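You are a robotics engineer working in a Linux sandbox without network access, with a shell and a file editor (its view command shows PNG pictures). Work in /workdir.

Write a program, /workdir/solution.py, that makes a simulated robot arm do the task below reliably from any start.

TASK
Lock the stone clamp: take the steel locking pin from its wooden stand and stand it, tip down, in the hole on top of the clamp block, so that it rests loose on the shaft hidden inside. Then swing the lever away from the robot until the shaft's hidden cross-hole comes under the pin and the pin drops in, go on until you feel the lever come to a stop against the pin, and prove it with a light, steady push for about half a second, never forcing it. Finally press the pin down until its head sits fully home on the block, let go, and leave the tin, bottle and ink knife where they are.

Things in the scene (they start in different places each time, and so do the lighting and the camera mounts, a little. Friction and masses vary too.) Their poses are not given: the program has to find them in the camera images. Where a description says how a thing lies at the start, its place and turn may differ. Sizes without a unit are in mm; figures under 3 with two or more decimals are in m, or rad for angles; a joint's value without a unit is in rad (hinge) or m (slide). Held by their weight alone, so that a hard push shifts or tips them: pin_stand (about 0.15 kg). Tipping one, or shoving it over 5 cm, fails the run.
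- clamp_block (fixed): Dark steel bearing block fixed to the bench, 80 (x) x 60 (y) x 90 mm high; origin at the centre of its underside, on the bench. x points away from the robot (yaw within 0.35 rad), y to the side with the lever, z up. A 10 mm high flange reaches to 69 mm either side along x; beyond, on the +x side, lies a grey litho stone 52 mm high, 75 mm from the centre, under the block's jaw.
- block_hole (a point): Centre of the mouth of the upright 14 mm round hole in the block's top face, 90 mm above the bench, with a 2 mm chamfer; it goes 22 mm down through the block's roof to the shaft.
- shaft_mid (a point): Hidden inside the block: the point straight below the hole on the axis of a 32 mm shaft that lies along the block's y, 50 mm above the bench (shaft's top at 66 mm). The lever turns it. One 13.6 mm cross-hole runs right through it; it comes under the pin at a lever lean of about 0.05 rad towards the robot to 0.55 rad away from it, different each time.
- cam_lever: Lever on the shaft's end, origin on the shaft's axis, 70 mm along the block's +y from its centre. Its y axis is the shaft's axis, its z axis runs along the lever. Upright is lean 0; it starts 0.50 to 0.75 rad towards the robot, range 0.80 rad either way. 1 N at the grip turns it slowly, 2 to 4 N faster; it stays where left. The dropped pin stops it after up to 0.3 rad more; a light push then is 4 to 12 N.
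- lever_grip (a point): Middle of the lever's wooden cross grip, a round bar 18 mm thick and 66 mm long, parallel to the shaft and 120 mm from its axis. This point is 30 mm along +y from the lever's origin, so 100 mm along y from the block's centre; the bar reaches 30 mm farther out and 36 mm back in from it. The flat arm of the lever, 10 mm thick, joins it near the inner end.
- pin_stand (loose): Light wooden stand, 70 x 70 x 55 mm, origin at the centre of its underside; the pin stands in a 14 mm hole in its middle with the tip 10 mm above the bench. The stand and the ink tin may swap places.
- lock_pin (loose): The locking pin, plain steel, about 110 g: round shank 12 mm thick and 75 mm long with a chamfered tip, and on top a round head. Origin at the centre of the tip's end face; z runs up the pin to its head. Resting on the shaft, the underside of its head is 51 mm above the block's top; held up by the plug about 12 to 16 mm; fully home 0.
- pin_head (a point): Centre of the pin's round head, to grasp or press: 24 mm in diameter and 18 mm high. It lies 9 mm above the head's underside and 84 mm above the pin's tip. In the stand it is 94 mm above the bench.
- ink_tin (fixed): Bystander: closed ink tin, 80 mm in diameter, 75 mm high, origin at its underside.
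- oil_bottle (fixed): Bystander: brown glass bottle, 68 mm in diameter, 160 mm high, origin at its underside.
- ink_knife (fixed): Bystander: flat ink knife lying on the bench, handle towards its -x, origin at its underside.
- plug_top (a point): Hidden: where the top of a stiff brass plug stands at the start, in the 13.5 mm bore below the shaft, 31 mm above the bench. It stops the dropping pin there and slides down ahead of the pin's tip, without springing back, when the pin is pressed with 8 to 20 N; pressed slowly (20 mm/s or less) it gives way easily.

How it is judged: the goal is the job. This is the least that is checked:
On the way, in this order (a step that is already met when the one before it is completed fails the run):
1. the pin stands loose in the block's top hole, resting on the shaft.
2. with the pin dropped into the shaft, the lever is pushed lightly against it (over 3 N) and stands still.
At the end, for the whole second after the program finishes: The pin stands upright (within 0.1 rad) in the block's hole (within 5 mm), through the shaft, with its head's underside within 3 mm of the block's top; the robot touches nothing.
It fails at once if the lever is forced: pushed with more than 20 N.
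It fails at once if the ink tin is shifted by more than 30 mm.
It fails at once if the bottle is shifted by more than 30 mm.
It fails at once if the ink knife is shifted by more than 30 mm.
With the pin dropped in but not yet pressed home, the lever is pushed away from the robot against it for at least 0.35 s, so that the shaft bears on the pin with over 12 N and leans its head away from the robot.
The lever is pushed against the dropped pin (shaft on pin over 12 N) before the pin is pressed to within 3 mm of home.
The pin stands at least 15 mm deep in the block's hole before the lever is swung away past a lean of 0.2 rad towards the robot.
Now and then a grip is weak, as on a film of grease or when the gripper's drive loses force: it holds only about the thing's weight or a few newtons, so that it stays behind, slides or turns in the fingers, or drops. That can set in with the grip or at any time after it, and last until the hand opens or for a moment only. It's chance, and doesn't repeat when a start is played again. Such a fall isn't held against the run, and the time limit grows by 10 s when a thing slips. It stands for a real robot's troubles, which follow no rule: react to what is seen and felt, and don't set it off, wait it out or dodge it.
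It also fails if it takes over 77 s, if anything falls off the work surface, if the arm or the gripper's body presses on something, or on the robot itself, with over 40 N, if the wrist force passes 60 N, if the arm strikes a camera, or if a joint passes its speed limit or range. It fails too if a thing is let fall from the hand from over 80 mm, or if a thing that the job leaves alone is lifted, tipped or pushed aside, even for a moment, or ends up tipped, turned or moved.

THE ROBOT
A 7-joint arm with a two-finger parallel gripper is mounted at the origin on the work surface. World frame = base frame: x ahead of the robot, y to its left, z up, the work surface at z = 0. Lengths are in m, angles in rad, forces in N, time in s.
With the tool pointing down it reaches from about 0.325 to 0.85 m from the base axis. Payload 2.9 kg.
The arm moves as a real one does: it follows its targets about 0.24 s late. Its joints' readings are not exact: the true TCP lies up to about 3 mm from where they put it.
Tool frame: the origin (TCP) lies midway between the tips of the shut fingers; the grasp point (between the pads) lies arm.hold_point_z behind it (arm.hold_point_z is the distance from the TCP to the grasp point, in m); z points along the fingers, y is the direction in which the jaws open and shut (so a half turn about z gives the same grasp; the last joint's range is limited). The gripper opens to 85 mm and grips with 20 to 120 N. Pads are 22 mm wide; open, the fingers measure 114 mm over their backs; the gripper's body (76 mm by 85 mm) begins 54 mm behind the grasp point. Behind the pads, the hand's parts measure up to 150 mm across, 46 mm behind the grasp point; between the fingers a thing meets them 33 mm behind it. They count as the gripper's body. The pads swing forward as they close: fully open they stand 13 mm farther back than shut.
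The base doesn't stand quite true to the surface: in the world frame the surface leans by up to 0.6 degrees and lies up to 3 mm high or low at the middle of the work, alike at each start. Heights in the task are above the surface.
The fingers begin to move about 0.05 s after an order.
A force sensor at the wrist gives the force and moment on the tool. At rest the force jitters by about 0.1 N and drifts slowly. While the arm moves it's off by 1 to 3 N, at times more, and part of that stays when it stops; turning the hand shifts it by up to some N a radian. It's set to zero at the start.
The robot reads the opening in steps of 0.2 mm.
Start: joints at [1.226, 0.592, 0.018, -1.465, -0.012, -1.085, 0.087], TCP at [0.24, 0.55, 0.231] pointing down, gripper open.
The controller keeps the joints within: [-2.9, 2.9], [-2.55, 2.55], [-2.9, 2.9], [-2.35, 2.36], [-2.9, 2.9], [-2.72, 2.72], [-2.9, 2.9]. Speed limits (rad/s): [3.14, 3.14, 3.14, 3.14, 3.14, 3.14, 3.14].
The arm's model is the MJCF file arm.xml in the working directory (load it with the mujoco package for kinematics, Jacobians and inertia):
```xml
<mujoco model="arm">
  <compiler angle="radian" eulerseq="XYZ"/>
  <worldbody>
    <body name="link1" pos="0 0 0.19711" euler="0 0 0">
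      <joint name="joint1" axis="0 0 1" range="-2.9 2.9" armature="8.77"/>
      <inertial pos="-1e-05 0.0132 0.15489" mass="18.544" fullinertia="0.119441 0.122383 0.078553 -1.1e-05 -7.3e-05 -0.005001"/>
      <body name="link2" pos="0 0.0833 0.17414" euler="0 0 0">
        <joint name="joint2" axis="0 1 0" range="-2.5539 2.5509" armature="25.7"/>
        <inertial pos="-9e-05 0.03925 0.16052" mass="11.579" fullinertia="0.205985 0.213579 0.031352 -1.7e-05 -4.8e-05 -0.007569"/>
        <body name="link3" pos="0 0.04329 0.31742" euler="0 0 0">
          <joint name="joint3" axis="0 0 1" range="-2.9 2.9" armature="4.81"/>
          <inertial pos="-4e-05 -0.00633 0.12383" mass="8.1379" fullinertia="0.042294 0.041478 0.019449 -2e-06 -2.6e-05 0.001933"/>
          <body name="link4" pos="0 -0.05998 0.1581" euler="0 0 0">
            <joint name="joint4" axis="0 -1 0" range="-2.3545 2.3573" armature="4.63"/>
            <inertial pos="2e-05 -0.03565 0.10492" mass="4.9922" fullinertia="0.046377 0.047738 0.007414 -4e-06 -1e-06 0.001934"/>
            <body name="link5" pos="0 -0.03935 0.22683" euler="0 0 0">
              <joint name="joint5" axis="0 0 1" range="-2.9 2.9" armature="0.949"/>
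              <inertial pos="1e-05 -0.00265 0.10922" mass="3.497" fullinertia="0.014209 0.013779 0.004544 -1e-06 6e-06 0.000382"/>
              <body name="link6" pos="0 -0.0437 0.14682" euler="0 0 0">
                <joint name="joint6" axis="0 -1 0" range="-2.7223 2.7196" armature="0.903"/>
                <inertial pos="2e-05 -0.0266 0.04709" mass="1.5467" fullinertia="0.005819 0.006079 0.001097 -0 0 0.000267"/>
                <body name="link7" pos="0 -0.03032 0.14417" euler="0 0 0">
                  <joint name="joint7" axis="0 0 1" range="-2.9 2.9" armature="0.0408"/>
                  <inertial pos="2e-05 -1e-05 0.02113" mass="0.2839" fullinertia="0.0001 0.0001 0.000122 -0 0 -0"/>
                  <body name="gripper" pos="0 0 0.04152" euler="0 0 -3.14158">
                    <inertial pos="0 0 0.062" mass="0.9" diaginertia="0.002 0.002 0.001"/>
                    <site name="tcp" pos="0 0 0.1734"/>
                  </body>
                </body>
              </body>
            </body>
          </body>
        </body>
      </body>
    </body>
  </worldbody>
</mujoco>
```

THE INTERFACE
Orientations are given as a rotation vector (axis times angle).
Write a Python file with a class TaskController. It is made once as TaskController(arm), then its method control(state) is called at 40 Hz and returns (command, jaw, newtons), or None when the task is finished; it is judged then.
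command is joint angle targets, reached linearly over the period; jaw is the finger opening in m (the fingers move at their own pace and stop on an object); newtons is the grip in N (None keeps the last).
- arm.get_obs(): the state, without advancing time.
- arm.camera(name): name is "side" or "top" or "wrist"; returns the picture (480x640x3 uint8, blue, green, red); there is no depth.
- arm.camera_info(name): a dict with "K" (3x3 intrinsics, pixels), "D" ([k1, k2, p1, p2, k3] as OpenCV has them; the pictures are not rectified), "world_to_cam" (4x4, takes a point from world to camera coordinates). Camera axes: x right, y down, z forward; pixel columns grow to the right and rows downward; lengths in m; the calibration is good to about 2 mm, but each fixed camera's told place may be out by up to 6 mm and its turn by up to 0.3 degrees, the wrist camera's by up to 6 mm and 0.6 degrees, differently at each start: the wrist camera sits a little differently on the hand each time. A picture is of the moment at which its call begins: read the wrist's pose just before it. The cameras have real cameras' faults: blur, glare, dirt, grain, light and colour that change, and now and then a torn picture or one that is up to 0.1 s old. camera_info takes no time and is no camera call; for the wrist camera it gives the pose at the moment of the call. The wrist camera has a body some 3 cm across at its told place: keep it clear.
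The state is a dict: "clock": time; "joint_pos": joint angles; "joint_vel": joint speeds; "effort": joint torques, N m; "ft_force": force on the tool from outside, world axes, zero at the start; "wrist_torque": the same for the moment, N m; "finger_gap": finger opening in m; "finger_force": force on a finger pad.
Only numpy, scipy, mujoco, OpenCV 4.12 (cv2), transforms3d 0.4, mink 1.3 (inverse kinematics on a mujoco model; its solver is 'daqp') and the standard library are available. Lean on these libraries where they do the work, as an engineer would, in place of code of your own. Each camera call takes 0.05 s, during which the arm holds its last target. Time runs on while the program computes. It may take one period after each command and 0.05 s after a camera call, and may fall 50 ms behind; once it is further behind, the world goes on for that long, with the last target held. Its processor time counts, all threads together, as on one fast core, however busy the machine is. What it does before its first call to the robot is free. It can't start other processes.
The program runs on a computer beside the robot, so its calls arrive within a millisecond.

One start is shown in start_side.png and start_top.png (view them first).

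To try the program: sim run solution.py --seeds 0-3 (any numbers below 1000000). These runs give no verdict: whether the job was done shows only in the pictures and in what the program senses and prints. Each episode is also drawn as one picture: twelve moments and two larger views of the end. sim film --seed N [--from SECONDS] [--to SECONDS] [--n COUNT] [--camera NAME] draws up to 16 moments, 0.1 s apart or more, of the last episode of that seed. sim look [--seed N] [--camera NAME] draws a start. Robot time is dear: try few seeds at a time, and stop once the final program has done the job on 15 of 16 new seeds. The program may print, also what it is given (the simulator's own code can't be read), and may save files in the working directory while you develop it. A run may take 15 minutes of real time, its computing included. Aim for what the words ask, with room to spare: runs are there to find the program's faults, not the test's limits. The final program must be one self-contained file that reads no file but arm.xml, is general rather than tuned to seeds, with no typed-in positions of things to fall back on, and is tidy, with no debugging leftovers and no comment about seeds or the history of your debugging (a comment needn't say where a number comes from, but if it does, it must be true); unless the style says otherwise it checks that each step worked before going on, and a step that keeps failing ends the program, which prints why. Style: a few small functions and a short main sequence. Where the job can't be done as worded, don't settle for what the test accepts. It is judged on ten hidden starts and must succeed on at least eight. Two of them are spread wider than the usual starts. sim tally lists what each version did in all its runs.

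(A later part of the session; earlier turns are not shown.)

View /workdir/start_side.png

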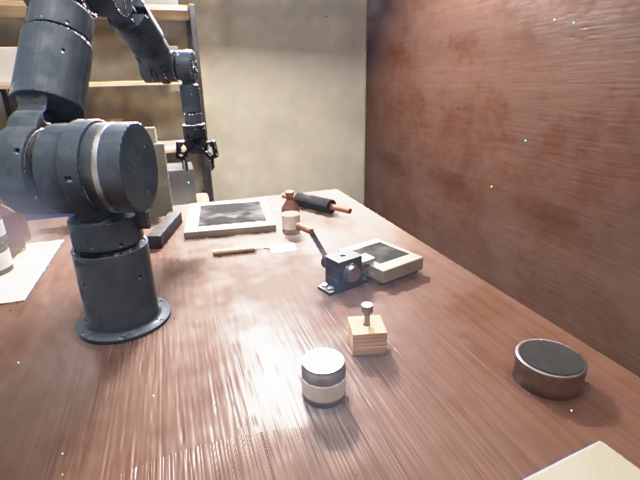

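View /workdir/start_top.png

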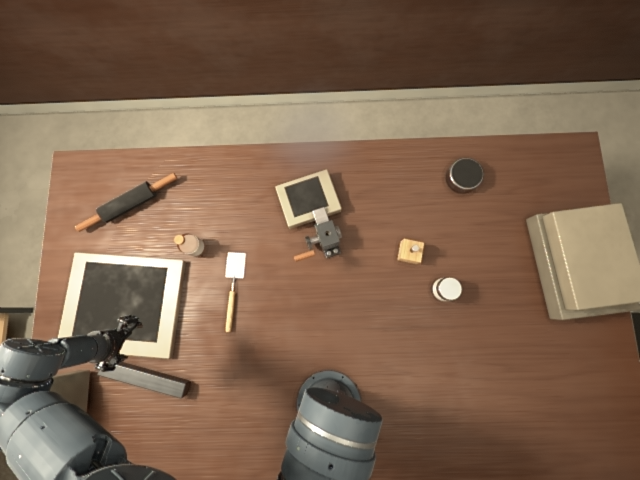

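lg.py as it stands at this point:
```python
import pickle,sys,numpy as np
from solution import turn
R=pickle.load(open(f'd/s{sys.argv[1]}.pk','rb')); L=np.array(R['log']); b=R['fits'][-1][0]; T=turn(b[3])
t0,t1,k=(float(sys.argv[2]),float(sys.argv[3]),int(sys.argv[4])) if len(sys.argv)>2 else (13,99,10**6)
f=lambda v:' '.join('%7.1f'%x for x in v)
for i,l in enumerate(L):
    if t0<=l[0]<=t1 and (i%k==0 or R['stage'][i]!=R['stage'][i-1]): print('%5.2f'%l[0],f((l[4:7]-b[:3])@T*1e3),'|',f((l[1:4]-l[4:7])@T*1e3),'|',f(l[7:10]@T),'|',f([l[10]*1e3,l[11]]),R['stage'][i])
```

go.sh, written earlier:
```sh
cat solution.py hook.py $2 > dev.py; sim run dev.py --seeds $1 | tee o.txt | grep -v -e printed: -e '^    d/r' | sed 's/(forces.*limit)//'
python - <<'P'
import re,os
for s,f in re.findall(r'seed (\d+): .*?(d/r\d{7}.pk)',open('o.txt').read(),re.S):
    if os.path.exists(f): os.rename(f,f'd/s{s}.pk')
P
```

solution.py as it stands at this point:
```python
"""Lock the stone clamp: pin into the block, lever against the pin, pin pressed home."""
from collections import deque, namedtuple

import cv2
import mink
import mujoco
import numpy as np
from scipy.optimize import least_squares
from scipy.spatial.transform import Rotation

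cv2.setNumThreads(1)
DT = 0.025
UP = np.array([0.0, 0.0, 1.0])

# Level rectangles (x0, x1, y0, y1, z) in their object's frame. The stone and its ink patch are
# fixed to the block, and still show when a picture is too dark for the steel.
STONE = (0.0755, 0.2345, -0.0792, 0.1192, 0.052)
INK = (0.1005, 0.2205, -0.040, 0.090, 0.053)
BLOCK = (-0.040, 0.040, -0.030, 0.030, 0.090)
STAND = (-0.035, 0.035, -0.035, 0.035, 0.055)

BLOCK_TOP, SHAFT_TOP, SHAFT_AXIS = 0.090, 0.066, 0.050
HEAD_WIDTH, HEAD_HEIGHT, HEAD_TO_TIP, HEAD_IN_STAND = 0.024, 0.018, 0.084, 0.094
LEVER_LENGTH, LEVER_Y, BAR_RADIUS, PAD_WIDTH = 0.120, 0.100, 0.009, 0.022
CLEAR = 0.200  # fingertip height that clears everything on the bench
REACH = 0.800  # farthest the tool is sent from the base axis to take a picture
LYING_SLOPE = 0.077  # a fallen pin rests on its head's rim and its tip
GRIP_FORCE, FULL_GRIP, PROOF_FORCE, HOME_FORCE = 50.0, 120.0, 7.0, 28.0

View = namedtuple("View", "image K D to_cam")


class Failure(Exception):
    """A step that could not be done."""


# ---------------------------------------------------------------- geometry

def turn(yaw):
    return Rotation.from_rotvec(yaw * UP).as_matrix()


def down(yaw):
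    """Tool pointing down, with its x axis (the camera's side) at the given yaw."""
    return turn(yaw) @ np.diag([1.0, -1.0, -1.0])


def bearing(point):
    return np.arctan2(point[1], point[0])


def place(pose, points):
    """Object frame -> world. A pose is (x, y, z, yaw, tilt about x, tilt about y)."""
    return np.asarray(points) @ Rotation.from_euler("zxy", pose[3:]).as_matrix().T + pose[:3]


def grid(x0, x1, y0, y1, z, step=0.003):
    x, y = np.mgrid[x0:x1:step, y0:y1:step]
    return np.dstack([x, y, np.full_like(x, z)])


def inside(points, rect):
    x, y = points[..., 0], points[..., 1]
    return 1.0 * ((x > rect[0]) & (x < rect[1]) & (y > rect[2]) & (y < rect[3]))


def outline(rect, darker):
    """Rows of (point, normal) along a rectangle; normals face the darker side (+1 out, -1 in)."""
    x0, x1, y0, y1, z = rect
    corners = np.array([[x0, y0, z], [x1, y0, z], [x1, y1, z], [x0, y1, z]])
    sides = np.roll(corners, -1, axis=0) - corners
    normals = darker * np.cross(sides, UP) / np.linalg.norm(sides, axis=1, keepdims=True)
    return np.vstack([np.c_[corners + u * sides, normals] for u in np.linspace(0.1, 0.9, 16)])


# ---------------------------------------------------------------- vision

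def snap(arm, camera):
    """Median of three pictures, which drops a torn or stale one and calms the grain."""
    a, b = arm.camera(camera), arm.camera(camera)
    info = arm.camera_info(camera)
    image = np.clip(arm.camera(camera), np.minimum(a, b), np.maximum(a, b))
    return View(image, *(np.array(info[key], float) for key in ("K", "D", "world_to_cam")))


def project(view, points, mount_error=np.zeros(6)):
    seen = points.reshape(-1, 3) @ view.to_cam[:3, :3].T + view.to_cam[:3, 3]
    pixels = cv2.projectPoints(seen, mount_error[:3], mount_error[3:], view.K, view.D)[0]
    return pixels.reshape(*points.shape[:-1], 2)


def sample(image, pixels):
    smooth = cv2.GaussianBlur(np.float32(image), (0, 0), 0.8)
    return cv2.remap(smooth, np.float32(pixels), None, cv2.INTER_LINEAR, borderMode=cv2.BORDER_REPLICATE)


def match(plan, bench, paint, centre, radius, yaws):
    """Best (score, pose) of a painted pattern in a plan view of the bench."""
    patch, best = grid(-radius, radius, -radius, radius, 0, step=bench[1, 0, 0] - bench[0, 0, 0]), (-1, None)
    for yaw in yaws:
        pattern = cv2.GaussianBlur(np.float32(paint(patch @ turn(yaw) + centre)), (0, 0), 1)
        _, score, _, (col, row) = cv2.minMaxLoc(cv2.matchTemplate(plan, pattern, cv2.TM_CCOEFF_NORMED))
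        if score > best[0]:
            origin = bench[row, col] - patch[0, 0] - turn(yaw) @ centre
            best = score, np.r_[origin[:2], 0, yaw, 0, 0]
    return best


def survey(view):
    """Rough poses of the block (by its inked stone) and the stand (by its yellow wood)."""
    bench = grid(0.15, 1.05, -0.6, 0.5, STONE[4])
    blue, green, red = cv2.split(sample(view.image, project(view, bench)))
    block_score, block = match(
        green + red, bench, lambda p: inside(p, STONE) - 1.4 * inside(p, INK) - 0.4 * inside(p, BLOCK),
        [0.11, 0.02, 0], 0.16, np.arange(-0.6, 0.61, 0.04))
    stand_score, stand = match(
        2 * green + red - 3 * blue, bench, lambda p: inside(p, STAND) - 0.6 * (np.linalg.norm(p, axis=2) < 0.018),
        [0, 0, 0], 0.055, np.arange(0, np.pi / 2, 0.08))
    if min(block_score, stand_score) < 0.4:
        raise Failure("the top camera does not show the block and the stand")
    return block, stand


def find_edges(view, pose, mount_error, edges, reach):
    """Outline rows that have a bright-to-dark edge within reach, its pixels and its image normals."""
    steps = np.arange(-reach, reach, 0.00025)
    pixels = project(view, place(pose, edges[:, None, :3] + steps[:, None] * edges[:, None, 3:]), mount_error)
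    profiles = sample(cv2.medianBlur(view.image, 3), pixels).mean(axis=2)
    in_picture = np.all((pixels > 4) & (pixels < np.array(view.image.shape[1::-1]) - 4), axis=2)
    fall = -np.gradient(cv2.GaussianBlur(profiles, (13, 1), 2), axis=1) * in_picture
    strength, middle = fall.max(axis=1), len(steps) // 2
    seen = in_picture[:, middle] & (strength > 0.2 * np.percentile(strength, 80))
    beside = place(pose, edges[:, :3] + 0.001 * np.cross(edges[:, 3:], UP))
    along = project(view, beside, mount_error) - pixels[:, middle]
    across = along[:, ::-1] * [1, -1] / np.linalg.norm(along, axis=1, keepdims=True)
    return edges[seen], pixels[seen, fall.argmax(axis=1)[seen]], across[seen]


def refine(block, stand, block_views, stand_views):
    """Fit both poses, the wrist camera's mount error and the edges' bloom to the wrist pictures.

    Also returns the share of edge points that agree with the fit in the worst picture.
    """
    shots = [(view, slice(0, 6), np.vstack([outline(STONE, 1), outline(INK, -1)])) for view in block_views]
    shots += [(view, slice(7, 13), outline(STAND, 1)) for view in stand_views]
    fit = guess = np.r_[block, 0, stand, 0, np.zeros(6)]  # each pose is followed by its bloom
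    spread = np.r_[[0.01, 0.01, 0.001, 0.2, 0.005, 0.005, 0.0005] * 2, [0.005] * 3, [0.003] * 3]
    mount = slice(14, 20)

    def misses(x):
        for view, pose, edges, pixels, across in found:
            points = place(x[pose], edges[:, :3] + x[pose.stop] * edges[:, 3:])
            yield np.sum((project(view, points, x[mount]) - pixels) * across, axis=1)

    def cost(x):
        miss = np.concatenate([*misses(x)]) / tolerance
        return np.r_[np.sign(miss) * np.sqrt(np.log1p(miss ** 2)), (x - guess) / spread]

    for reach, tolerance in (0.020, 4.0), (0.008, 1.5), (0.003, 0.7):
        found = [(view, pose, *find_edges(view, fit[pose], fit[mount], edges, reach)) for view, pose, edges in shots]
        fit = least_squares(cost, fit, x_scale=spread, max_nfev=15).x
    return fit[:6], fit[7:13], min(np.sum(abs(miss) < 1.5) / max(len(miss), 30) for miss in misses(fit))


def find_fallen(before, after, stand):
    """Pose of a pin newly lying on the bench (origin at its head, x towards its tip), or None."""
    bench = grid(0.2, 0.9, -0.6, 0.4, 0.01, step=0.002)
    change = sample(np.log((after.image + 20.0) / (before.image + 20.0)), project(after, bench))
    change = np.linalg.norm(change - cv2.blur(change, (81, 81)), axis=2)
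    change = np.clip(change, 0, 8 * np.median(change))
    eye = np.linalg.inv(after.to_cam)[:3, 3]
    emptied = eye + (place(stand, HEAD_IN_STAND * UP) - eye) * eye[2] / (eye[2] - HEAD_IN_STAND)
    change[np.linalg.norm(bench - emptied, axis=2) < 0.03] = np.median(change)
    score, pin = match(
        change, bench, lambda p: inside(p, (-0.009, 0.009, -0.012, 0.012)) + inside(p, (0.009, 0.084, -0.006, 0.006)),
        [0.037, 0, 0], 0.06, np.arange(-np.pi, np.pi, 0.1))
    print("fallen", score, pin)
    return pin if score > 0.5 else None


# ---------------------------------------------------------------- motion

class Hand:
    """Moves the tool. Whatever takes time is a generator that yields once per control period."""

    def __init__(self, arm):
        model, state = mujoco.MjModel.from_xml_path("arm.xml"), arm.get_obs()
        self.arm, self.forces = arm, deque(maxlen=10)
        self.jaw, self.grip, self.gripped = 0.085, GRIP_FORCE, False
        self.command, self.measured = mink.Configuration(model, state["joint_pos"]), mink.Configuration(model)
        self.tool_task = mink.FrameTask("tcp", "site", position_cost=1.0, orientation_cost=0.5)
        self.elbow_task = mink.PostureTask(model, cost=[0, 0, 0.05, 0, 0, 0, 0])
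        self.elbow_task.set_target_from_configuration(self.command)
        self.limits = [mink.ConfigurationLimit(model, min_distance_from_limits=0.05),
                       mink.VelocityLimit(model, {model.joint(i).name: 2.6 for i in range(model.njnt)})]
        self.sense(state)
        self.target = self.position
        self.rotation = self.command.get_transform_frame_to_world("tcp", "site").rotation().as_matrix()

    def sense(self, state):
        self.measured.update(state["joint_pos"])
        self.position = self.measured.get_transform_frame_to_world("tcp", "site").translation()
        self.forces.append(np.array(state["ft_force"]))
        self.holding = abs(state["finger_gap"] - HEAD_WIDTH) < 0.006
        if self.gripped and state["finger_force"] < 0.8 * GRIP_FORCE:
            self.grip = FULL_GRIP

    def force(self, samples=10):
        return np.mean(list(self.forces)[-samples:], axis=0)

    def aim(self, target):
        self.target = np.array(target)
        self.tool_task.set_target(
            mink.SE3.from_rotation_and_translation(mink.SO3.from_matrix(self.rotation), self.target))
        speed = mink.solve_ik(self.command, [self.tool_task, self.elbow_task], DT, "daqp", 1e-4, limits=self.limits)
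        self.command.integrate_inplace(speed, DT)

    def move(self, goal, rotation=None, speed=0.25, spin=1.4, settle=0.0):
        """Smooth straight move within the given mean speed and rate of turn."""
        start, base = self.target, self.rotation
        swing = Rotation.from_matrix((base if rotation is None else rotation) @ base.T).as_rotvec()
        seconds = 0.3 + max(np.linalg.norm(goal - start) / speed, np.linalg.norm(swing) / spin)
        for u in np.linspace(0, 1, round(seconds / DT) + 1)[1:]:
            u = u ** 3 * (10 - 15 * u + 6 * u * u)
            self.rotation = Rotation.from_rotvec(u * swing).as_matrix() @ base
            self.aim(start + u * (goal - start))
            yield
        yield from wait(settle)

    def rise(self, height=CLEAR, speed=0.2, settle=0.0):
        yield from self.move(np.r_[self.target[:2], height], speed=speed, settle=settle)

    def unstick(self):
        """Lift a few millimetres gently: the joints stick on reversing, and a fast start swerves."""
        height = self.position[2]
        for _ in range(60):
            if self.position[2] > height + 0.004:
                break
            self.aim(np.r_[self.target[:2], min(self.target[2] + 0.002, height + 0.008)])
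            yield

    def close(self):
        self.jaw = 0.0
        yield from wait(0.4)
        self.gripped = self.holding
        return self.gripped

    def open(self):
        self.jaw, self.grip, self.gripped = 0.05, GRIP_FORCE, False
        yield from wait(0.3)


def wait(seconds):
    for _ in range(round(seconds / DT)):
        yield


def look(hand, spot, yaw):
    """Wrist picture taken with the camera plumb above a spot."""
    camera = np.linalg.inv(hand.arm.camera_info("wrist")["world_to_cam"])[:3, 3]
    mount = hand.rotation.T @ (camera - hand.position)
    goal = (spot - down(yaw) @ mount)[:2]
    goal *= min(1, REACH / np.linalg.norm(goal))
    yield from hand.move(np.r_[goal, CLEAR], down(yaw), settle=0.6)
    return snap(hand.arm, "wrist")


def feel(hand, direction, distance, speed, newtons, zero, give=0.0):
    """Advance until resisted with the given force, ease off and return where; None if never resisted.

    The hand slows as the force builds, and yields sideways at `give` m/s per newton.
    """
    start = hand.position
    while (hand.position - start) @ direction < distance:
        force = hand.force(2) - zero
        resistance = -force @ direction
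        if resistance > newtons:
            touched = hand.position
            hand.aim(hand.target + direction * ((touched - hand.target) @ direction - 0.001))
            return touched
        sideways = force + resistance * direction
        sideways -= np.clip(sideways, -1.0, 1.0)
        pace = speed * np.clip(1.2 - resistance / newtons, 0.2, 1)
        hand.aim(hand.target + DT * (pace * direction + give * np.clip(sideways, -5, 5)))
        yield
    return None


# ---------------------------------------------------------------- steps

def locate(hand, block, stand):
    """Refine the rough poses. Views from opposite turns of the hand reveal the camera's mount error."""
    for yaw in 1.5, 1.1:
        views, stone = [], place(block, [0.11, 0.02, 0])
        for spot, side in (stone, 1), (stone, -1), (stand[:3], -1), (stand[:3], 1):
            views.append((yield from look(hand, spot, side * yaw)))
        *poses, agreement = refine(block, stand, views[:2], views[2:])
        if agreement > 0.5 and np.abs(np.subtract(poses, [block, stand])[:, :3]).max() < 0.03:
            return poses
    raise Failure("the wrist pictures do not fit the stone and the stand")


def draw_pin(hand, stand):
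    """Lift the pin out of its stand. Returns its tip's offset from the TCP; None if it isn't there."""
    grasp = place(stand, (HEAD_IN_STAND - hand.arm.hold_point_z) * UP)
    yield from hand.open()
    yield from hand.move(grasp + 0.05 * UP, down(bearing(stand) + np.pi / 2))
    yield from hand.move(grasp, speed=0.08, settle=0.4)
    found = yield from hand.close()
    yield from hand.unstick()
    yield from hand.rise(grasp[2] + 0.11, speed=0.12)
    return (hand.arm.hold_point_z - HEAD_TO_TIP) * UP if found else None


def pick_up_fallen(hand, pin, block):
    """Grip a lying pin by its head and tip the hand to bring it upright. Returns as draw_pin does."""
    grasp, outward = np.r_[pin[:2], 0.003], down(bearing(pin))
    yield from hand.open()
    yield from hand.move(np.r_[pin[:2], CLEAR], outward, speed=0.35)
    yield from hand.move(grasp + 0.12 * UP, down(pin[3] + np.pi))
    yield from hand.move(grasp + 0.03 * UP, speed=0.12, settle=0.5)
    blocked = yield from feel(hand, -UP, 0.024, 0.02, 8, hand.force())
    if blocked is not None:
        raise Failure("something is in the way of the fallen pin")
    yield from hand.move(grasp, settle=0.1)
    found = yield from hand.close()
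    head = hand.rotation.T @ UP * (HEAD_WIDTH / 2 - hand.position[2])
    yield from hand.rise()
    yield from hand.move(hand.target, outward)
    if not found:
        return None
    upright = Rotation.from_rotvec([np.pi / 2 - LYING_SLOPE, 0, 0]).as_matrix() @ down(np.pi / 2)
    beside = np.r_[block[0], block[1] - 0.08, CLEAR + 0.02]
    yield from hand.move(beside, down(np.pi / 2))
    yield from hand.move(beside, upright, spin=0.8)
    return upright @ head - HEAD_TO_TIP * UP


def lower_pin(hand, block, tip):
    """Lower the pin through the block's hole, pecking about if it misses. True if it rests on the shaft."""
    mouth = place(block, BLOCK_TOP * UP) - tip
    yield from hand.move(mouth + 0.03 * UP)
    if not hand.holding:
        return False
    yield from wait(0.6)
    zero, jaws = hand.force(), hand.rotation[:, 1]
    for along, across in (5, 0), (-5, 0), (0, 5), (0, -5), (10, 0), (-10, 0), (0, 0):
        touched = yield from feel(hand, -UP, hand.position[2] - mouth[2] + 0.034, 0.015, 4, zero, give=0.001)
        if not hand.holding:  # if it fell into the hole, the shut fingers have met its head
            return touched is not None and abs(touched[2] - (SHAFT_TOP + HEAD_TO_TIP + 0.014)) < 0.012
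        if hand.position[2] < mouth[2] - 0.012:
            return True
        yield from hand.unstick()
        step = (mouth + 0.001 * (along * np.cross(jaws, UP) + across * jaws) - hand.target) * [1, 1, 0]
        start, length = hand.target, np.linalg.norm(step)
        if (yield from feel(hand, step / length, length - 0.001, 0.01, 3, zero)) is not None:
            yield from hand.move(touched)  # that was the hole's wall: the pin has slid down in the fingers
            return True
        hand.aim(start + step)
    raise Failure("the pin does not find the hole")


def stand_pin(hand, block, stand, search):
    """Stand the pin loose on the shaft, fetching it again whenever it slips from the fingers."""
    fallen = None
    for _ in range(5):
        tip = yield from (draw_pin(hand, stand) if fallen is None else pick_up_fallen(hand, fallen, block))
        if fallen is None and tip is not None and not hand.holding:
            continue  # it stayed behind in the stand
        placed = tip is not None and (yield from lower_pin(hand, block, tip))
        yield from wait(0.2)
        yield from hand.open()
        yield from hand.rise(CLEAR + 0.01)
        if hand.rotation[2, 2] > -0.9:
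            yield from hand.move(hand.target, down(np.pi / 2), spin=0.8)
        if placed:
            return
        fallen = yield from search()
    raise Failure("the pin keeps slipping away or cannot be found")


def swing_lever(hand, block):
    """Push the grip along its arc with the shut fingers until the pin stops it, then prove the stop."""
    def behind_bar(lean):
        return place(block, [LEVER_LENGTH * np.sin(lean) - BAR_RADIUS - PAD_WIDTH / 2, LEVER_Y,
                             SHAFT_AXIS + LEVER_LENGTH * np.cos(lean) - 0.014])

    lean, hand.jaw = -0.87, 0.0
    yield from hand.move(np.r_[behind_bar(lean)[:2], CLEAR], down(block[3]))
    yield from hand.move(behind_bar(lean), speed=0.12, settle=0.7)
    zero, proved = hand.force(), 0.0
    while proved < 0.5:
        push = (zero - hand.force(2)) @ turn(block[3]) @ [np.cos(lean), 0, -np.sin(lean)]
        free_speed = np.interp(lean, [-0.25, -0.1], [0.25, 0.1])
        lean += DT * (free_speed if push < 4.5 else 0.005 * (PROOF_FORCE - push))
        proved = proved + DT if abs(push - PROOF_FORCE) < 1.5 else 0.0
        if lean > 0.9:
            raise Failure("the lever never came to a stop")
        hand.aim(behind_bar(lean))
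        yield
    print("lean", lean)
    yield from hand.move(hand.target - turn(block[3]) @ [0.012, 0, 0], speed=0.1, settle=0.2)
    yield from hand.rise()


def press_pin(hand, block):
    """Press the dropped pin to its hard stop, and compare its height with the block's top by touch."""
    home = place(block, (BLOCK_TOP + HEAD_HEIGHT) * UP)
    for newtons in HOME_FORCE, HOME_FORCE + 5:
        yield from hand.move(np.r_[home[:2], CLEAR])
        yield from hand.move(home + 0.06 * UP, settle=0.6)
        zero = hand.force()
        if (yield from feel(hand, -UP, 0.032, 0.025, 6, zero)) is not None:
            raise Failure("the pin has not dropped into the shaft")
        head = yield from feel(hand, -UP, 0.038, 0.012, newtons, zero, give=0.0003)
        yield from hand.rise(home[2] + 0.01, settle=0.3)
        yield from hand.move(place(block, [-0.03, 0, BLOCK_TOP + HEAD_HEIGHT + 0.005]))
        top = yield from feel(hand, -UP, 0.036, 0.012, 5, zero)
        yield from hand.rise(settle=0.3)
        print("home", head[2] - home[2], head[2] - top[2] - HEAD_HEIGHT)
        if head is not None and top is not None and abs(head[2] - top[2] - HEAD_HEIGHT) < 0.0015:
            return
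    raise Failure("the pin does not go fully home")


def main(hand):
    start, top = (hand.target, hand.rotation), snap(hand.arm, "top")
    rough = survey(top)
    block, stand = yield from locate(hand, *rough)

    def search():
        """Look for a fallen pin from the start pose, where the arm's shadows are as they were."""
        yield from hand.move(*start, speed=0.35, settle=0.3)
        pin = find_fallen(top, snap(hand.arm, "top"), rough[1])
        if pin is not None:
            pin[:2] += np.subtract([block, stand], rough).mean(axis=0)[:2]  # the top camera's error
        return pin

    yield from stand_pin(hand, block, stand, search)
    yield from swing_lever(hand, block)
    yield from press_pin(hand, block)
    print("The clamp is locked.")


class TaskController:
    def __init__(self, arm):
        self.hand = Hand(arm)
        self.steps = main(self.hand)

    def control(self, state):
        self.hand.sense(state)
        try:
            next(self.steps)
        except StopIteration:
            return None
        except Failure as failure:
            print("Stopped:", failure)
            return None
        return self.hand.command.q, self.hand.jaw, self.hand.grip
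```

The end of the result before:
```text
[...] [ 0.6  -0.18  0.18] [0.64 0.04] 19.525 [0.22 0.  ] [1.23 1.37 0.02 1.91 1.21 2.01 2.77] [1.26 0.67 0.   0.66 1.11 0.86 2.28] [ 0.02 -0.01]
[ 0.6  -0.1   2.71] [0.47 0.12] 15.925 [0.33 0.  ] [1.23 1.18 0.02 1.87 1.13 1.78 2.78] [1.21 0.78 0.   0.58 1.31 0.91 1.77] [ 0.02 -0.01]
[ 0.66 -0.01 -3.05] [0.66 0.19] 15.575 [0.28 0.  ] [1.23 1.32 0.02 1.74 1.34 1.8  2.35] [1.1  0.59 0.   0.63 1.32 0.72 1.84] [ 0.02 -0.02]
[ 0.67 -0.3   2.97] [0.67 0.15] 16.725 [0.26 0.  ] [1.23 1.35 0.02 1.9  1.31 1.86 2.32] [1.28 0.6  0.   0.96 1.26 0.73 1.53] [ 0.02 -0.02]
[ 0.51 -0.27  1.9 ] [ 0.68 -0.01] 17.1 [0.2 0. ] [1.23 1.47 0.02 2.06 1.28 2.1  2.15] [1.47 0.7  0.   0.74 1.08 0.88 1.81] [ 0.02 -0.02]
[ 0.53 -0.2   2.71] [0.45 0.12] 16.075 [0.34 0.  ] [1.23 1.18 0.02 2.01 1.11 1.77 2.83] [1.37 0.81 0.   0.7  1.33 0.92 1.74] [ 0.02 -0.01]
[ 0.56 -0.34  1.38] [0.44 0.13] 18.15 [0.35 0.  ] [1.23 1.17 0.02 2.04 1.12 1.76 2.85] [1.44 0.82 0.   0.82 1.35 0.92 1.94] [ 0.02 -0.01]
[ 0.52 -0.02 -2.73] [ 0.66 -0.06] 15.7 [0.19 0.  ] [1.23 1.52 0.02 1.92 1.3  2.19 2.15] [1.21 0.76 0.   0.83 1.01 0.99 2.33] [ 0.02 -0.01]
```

```bash
cd /workdir; python - <<'E'
s=open('solution.py').read()
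s=s.replace('''    yield from hand.move(grasp + 0.05 * UP, down(bearing(stand) + np.pi / 2))
    yield from hand.move(grasp, speed=0.08, settle=0.4)
''','''    yield from hand.move(np.r_[grasp[:2], CLEAR], down(bearing(stand) + np.pi / 2))
    yield from hand.move(grasp, speed=0.1, settle=0.4)
''')
open('solution.py','w').write(s)
E
cat > drop.py <<'E'
_lp=lower_pin; _once=[]
def lower_pin(hand,block,tip):
    if not _once:
        _once.append(1); goal=np.r_[(hand.target[:2]+block[:2])/2,.135]
        yield from hand.move(np.r_[goal[:2],.17]); yield from hand.move(goal,Rotation.from_rotvec([.15*np.cos(block[0]*999),.15*np.sin(block[0]*999),0]).as_matrix()@hand.rotation,settle=.3)
        yield from hand.open(); yield from hand.move(np.r_[goal[:2],.19],down(1.2)); return False
    return (yield from _lp(hand,block,tip))
E
bash go.sh 6,8,12,28 drop.py; cat > fv.py <<'E'
import pickle,sys,cv2,numpy as np
r=[]
for s in sys.argv[1:]:
    T=[v[0] for c,v in pickle.load(open(f'd/s{s}.pk','rb'))['views'] if c=='top']
    r.append(cv2.resize(np.hstack([i[160:340,230:470] for i in (T[1],cv2.convertScaleAbs(cv2.absdiff(T[0],T[1]),alpha=4),T[-1])]),None,fx=2.5,fy=2.5))
cv2.imwrite('m2.png',np.vstack(r))
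E
python fv.py 6 8 12 28
```

View /workdir/m2.png

```text
seed 6: stopped at 30.00 s: the force at the wrist passed 60 N (30.0 s, 0.44 s of it while the program computed)
  peaks : {'wrist_N': 61.39, 'joint_speed': 0.78}
    fit [552.9  47.8   0.3 -83.2  10.3   3.4] [ 447.6 -285.1    0.1] 0.93
    fallen 0.6697523593902588 [ 0.48923746 -0.32685809  0.          1.65840735  0.          0.        ]
seed 8: stopped at 31.75 s: the force at the wrist passed 60 N (31.75 s, 0.46 s of it while the program computed)
  peaks : {'wrist_N': 62.26, 'joint_speed': 0.77}
    fit [601.6 191.4   0.1 199.6   9.6   5.6] [ 419.1 -365.7    0. ] 0.93
    fallen 0.8136059641838074 [ 0.39740724 -0.32751455  0.         -1.94159265  0.          0.        ]
seed 12: stopped at 29.05 s: the force at the wrist passed 60 N (29.05 s, 0.53 s of it while the program computed)
  peaks : {'wrist_N': 64.1, 'joint_speed': 0.77}
    fit [ 457.2  162.4    0.4 -227.1    9.5   -4.9] [ 665.9 -196.5   -0.1] 0.85
    fallen 0.5763901472091675 [0.53317043 0.19610186 0.         1.15840735 0.         0.        ]
seed 28: stopped at 29.39 s: the force at the wrist passed 60 N (29.39 s, 0.51 s of it while the program computed)
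  peaks : {'wrist_N': 64.57, 'joint_speed': 0.77}
    fit [ 577.5  197.3   -0.1 -326.3   11.7    2. ] [ 513.6 -306.5   -0.1] 0.93
    fallen 0.700971782207489 [ 0.72340724  0.24448545  0.         -1.94159265  0.          0.        ]
seed 6 drawn, picture: /workdir/pics/film_34_6.png
seed 8 drawn, picture: /workdir/pics/film_34_8.png
seed 12 drawn, picture: /workdir/pics/film_34_12.png
seed 28 drawn, picture: /workdir/pics/film_34_28.png
4 run
```

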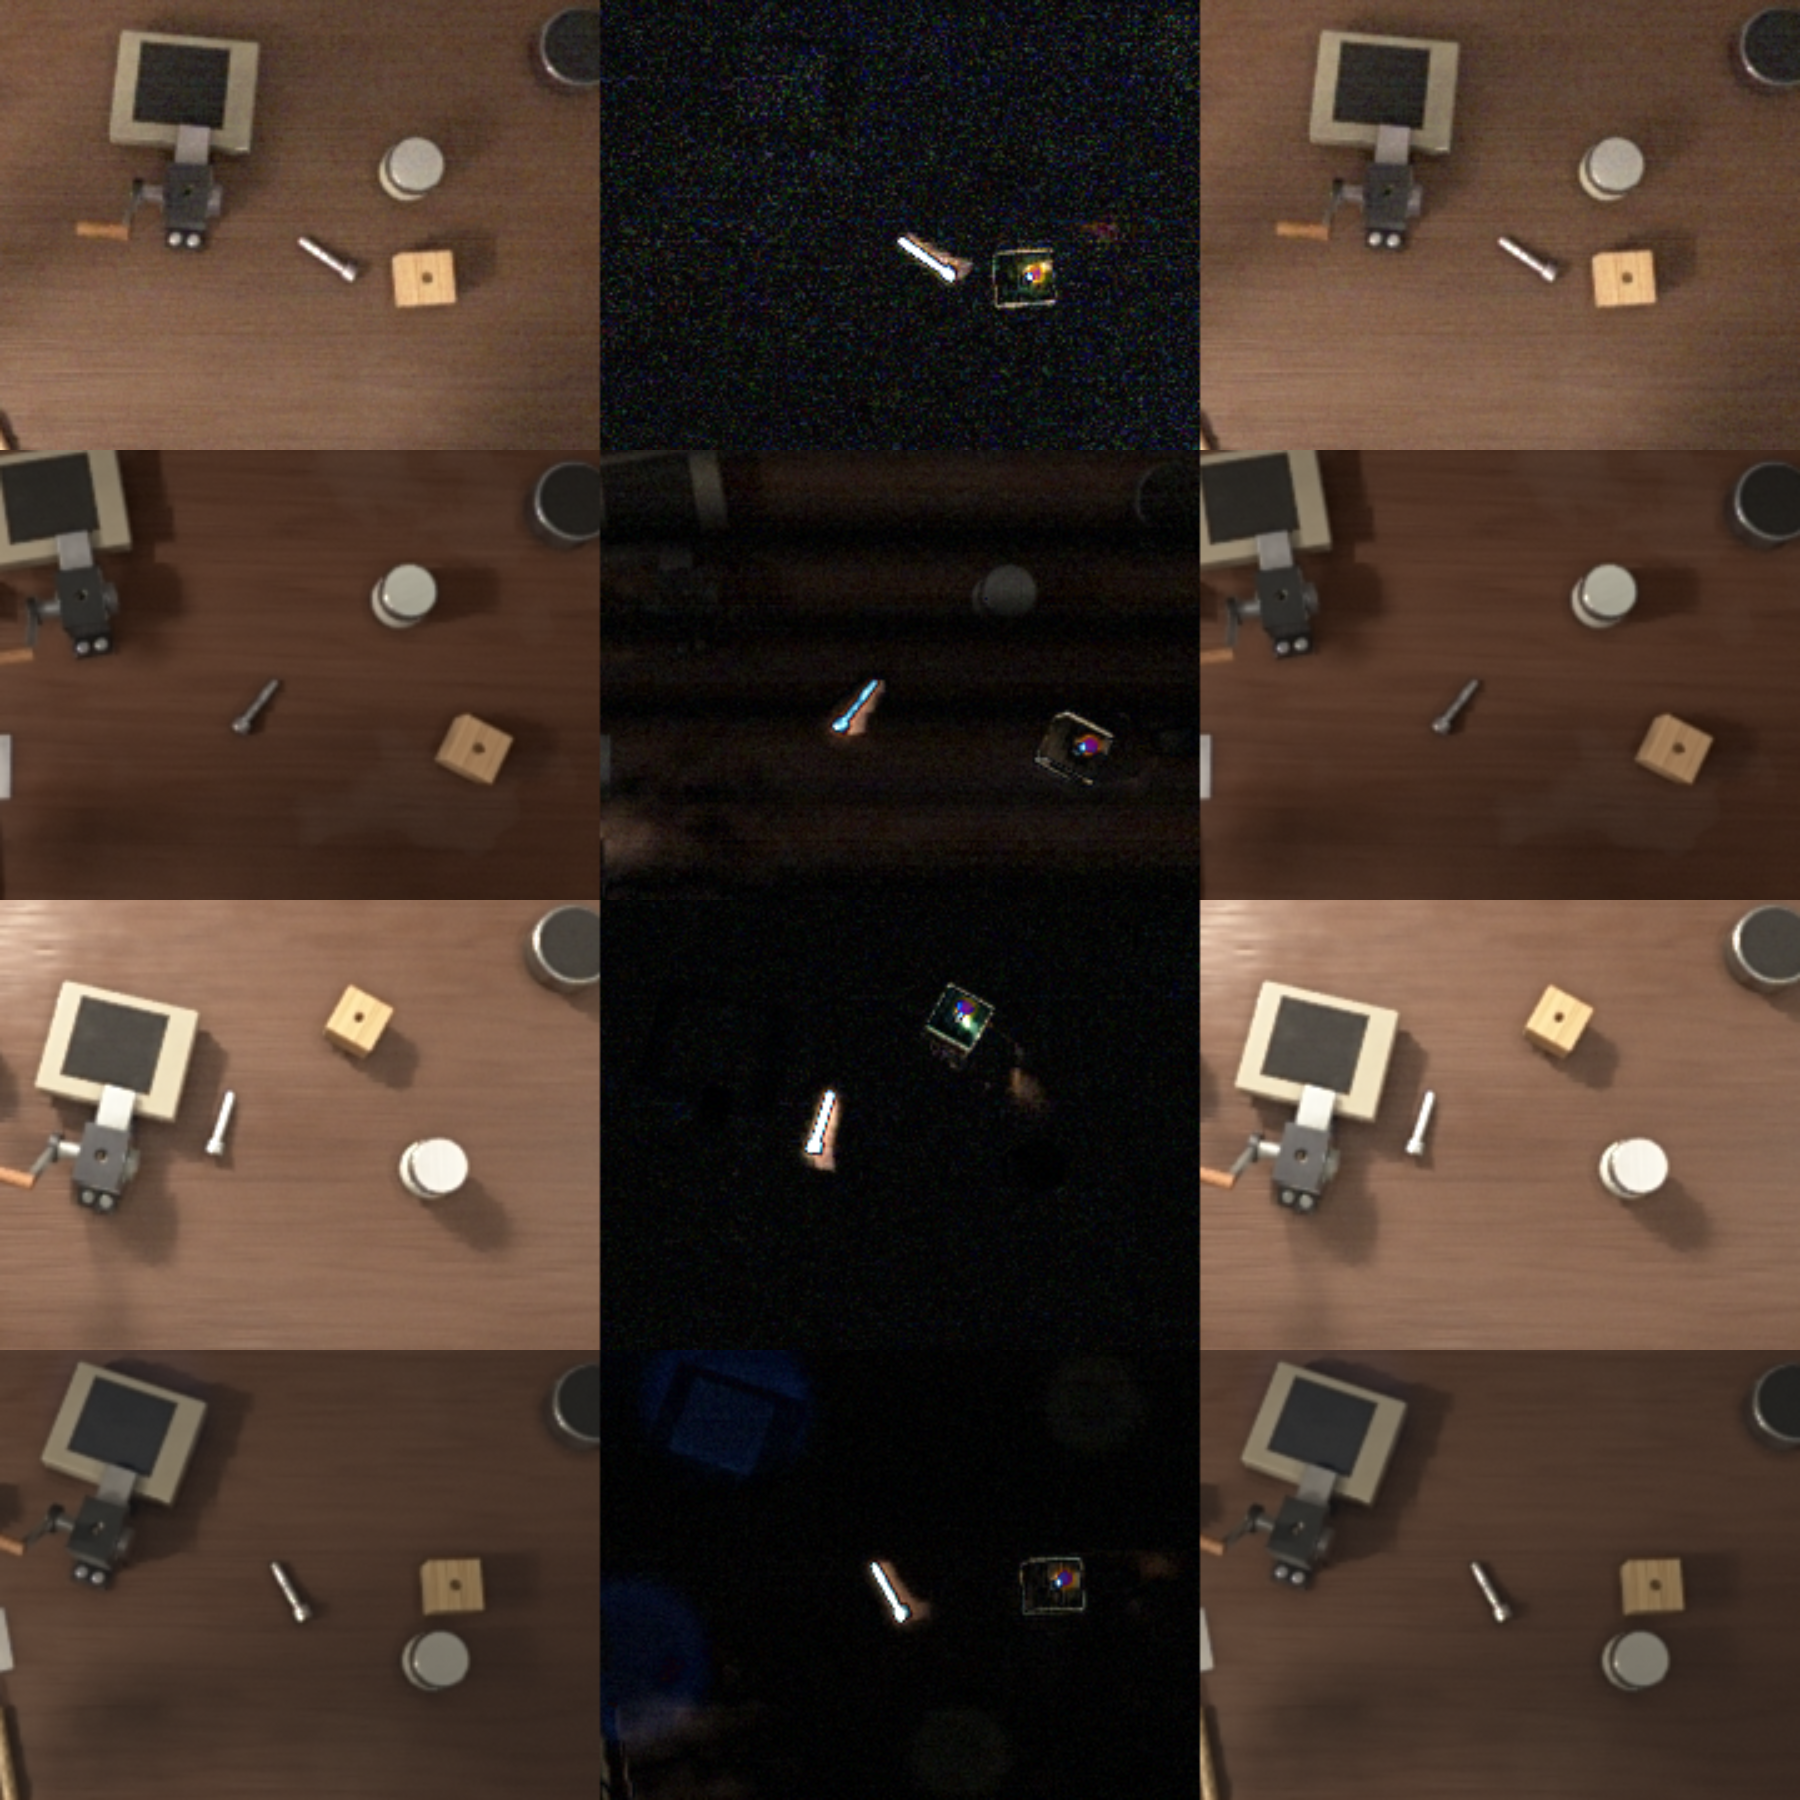

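```bash
cd /workdir; for s in 6 8 12 28; do cp d/s$s.pk d/drop$s.pk; done; python - <<'E'
s=open('solution.py').read()
a=s.index("def find_fallen"); b=s.index("# ---------------------------------------------------------------- motion")
s=s[:a]+'''def find_fallen(before, after, block, stand):
    """Pose of a pin newly lying on the bench (origin at its head, x towards its tip), or None."""
    bench = grid(0.2, 0.9, -0.6, 0.4, 0.01, step=0.002)
    change = sample(np.log((after.image + 20.0) / (before.image + 20.0)), project(after, bench))
    greyer = change[..., 0] - 0.8 * change[..., 2]  # steel on the red-brown bench, but not its shadow
    greyer = np.clip(greyer - cv2.blur(greyer, (51, 51)), 0, 0.2)
    for pose, rect in (block, STONE), (block, BLOCK), (stand, 1.7 * np.array(STAND)):
        greyer *= 1 - inside((bench - pose[:3]) @ turn(pose[3]), rect)
    score, pin = match(
        greyer, bench, lambda p: inside(p, (-0.009, 0.009, -0.012, 0.012)) + inside(p, (0.009, 0.084, -0.006, 0.006)),
        [0.037, 0, 0], 0.06, np.arange(-np.pi, np.pi, 0.08), cv2.TM_CCOEFF)
    print("fallen", score, pin)
    return pin if score > 20 else None


'''+s[b:]
s=s.replace("radius, yaws):","radius, yaws, method=cv2.TM_CCOEFF_NORMED):").replace("pattern, cv2.TM_CCOEFF_NORMED))","pattern, method))")
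s=s.replace('"top"), rough[1])','"top"), *rough)')
s=s.replace('''    yield from hand.move(grasp + 0.12 * UP, down(pin[3] + np.pi))
    yield from hand.move(grasp + 0.03 * UP, speed=0.12, settle=0.5)
    blocked = yield from feel(hand, -UP, 0.024, 0.02, 8, hand.force())
    if blocked is not None:
''','''    yield from hand.move(grasp + 0.1 * UP, down(pin[3] + np.pi), settle=0.5)
    if (yield from feel(hand, -UP, hand.position[2] - 0.013, 0.035, 8, hand.force())) is not None:
''').replace("yield from hand.move(grasp, settle=0.1)","yield from hand.move(grasp, settle=0.2)")
open('solution.py','w').write(s)
E
cat > t2.py <<'E'
from solution import *
import pickle,solution
r=[]; _m=match
for s in 6,8,12,28:
    T=[View(*v) for c,v in pickle.load(open(f'd/drop{s}.pk','rb'))['views'] if c=='top']
    solution.match=_m; R=survey(T[0])
    def m(*a):
        o=_m(*a); print('reverse',_m(*a[:5],o[1][3]+np.pi+np.arange(-.2,.21,.04),a[6])[0]); b=a[0].copy(); b[np.linalg.norm(a[1]-place(o[1],[.04,0,0]),axis=2)<.06]=np.mean(b); print('clutter',_m(b,*a[1:])[0]); return o
    solution.match=m; p=find_fallen(T[0],T[1],*R)
    im=np.uint8(sample(T[1].image,project(T[1],place(p,grid(-.03,.11,-.05,.05,.01,.00025))))); cv2.rectangle(im,(152,84),(248,156),(0,255,0)); cv2.rectangle(im,(176,156),(224,456),(0,255,0)); r.append(im)
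cv2.imwrite('m2.png',np.hstack(r))
E
python t2.py; python lg.py 6 14.5 18.5 4
```

View /workdir/m2.png

```text
reverse 48.59592056274414
clutter 18.206981658935547
fallen 51.242034912109375 [ 0.45258527 -0.18949712  0.          1.01840735  0.          0.        ]
reverse 48.898162841796875
clutter 6.136691570281982
fallen 53.886268615722656 [ 0.44080645 -0.04126815  0.         -0.66159265  0.          0.        ]
reverse 50.53350067138672
clutter 6.342401027679443
fallen 54.36092758178711 [ 0.48225877  0.00756892  0.         -0.26159265  0.          0.        ]
reverse 48.40289306640625
clutter 16.62757110595703
fallen 52.72917175292969 [ 0.47223452 -0.09097246  0.          0.53840735  0.          0.        ]
14.50   -80.1  -349.8   197.4 |     2.9     9.2    -0.8 |     1.1     0.1     0.4 |    50.0     0.0 stand_pin/draw_pin/move
14.60   -79.5  -347.0   196.5 |     2.3     6.5    -5.0 |     0.8    -0.6     0.0 |    50.0     0.0 stand_pin/draw_pin/move
14.70   -78.8  -344.6   194.9 |     1.6     4.1   -11.5 |     1.5    -0.6     0.4 |    50.0     0.0 stand_pin/draw_pin/move
14.80   -78.1  -343.0   192.4 |     0.8     2.5   -19.9 |     0.3    -0.0    -0.2 |    50.0     0.0 stand_pin/draw_pin/move
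14.90   -76.2  -342.5   190.0 |    -1.0     2.0   -30.6 |    -0.3    -0.1     0.9 |    50.0     0.0 stand_pin/draw_pin/move
15.00   -74.9  -342.1   182.4 |    -2.4     1.5   -37.5 |    -0.3    -0.7     1.9 |    50.0     0.0 stand_pin/draw_pin/move
15.10   -75.7  -341.2   168.3 |    -1.5     0.7   -38.4 |     0.8     0.4     0.5 |    50.0     0.0 stand_pin/draw_pin/move
15.20   -76.7  -340.6   152.4 |    -0.5     0.1   -37.1 |     1.7     0.8    -1.0 |    50.0     0.0 stand_pin/draw_pin/move
15.30   -77.0  -340.6   137.4 |    -0.2     0.1   -35.3 |     0.1    -0.8     0.1 |    50.0     0.0 stand_pin/draw_pin/move
15.40   -77.0  -340.6   123.2 |    -0.2     0.1   -31.9 |     1.1     0.8    -0.5 |    50.0     0.0 stand_pin/draw_pin/move
15.50   -77.1  -340.5   109.9 |    -0.2     0.0   -26.6 |     0.5    -0.8    -0.2 |    50.0     0.0 stand_pin/draw_pin/move
15.60   -77.2  -340.4    98.1 |    -0.0    -0.1   -20.1 |     1.2     0.1    -1.2 |    50.0     0.0 stand_pin/draw_pin/move
15.70   -77.3  -340.4    88.9 |     0.1    -0.2   -13.3 |     0.1     0.8    -0.2 |    50.0     0.0 stand_pin/draw_pin/move
15.80   -77.3  -340.3    82.5 |     0.1    -0.2    -7.5 |     0.6    -0.8     0.2 |    50.0     0.0 stand_pin/draw_pin/move
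15.85   -77.2  -340.3    80.3 |     0.0    -0.2    -5.3 |     0.8    -0.7    -0.5 |    50.0     0.0 stand_pin/draw_pin/move/wait
15.90   -77.2  -340.4    78.7 |    -0.1    -0.2    -3.7 |     0.5    -0.1    -0.9 |    50.0     0.0 stand_pin/draw_pin/move/wait
16.00   -77.0  -340.4    77.0 |    -0.3    -0.1    -2.0 |     0.4    -0.3     0.2 |    50.0     0.0 stand_pin/draw_pin/move/wait
16.10   -76.8  -340.5    76.3 |    -0.5    -0.0    -1.3 |     0.0    -0.1     0.3 |    50.0     0.0 stand_pin/draw_pin/move/wait
16.20   -76.8  -340.5    75.9 |    -0.5    -0.0    -0.9 |     0.4    -0.5     0.3 |    50.0     0.0 stand_pin/draw_pin/move/wait
16.25   -76.8  -340.5    75.7 |    -0.4    -0.0    -0.7 |     0.4    -0.3     0.3 |    50.0     0.0 stand_pin/draw_pin/close/wait
16.30   -76.9  -340.5    75.6 |    -0.4    -0.0    -0.6 |     0.3    -0.5     0.1 |    50.0     0.0 stand_pin/draw_pin/close/wait
16.40   -77.0  -340.4    75.3 |    -0.3    -0.1    -0.3 |     0.5    -0.3     0.2 |    36.7     0.0 stand_pin/draw_pin/close/wait
16.50   -77.0  -340.5    75.3 |    -0.2    -0.0    -0.2 |    -1.1    -0.1     5.5 |    22.5    50.4 stand_pin/draw_pin/close/wait
16.60   -76.9  -340.5    75.3 |    -0.3    -0.0    -0.3 |     0.2     0.1     4.6 |    22.3    48.9 stand_pin/draw_pin/close/wait
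16.65   -76.9  -340.5    75.4 |    -0.3    -0.0     1.7 |     0.4    -0.1     3.3 |    22.3    48.9 stand_pin/draw_pin/unstick
16.70   -76.9  -340.5    75.3 |    -0.3     0.0     5.7 |     0.2    -0.0     4.1 |    22.3    48.9 stand_pin/draw_pin/unstick
16.80   -76.9  -340.5    75.3 |    -0.3    -0.0     8.0 |     0.1     0.0     4.1 |    22.3    48.9 stand_pin/draw_pin/unstick
16.90   -76.9  -340.5    75.3 |    -0.3    -0.0     8.0 |     0.2    -0.1     4.1 |    22.3    48.9 stand_pin/draw_pin/unstick
17.00   -77.9  -340.0    75.5 |     0.7    -0.6     7.9 |     0.2    -0.9    -2.3 |    22.3    49.0 stand_pin/draw_pin/unstick
17.10   -79.2  -339.6    77.8 |     2.0    -0.9     5.5 |     0.3    -0.5    -0.0 |    22.3    49.0 stand_pin/draw_pin/unstick
17.18   -79.1  -339.6    79.7 |     1.9    -0.9     3.7 |     0.2    -0.1    -1.3 |    22.3    49.0 stand_pin/draw_pin/rise/move
17.20   -79.0  -339.7    80.2 |     1.7    -0.8     3.2 |     0.6    -0.2    -1.2 |    22.3    49.0 stand_pin/draw_pin/rise/move
17.30   -78.9  -339.8    81.7 |     1.6    -0.7     3.5 |     0.1    -0.1    -1.1 |    22.3    49.0 stand_pin/draw_pin/rise/move
17.40   -79.1  -339.7    82.3 |     1.9    -0.8     8.3 |     0.4     0.5    -1.5 |    22.3    49.0 stand_pin/draw_pin/rise/move
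17.50   -79.7  -339.5    83.8 |     2.5    -1.1    16.8 |     2.0     0.2    -2.0 |    22.3    49.0 stand_pin/draw_pin/rise/move
17.60   -79.5  -339.7    88.4 |     2.3    -0.8    25.8 |     0.4    -0.7    -1.7 |    22.3    49.0 stand_pin/draw_pin/rise/move
17.70   -78.6  -340.3    96.9 |     1.3    -0.3    33.1 |     1.1     0.4    -2.4 |    22.3    49.0 stand_pin/draw_pin/rise/move
17.80   -78.2  -340.7   109.0 |     1.0     0.2    37.5 |     0.3     0.4    -1.9 |    22.3    49.1 stand_pin/draw_pin/rise/move
17.90   -77.5  -341.4   123.7 |     0.2     0.9    37.8 |     0.8    -2.0     0.1 |    22.3    49.1 stand_pin/draw_pin/rise/move
18.00   -77.0  -341.9   139.3 |    -0.2     1.4    34.0 |    -0.1    -0.7    -0.9 |    22.3    49.1 stand_pin/draw_pin/rise/move
18.10   -76.8  -341.8   154.2 |    -0.4     1.2    26.8 |     1.0    -1.7    -1.4 |    22.3    49.1 stand_pin/draw_pin/rise/move
18.20   -76.6  -341.7   167.0 |    -0.6     1.2    17.4 |     0.5    -1.5    -0.4 |    22.3    49.1 stand_pin/draw_pin/rise/move
18.30   -76.6  -341.3   175.8 |    -0.7     0.8     9.2 |     1.0    -0.5    -0.5 |    22.3    49.1 stand_pin/draw_pin/rise/move
18.32   -76.6  -341.3   177.4 |    -0.6     0.8     7.7 |    -0.2    -0.2    -1.2 |    22.3    49.1 stand_pin/lower_pin/move
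18.40   -76.9  -341.0   180.6 |     0.0     1.9     4.3 |     1.0    -0.6    -0.4 |    22.3    49.1 stand_pin/lower_pin/move
18.50   -77.4  -340.6   182.5 |     2.4    10.0     1.6 |     0.4    -0.0    -0.6 |    22.3    49.1 stand_pin/lower_pin/move
```

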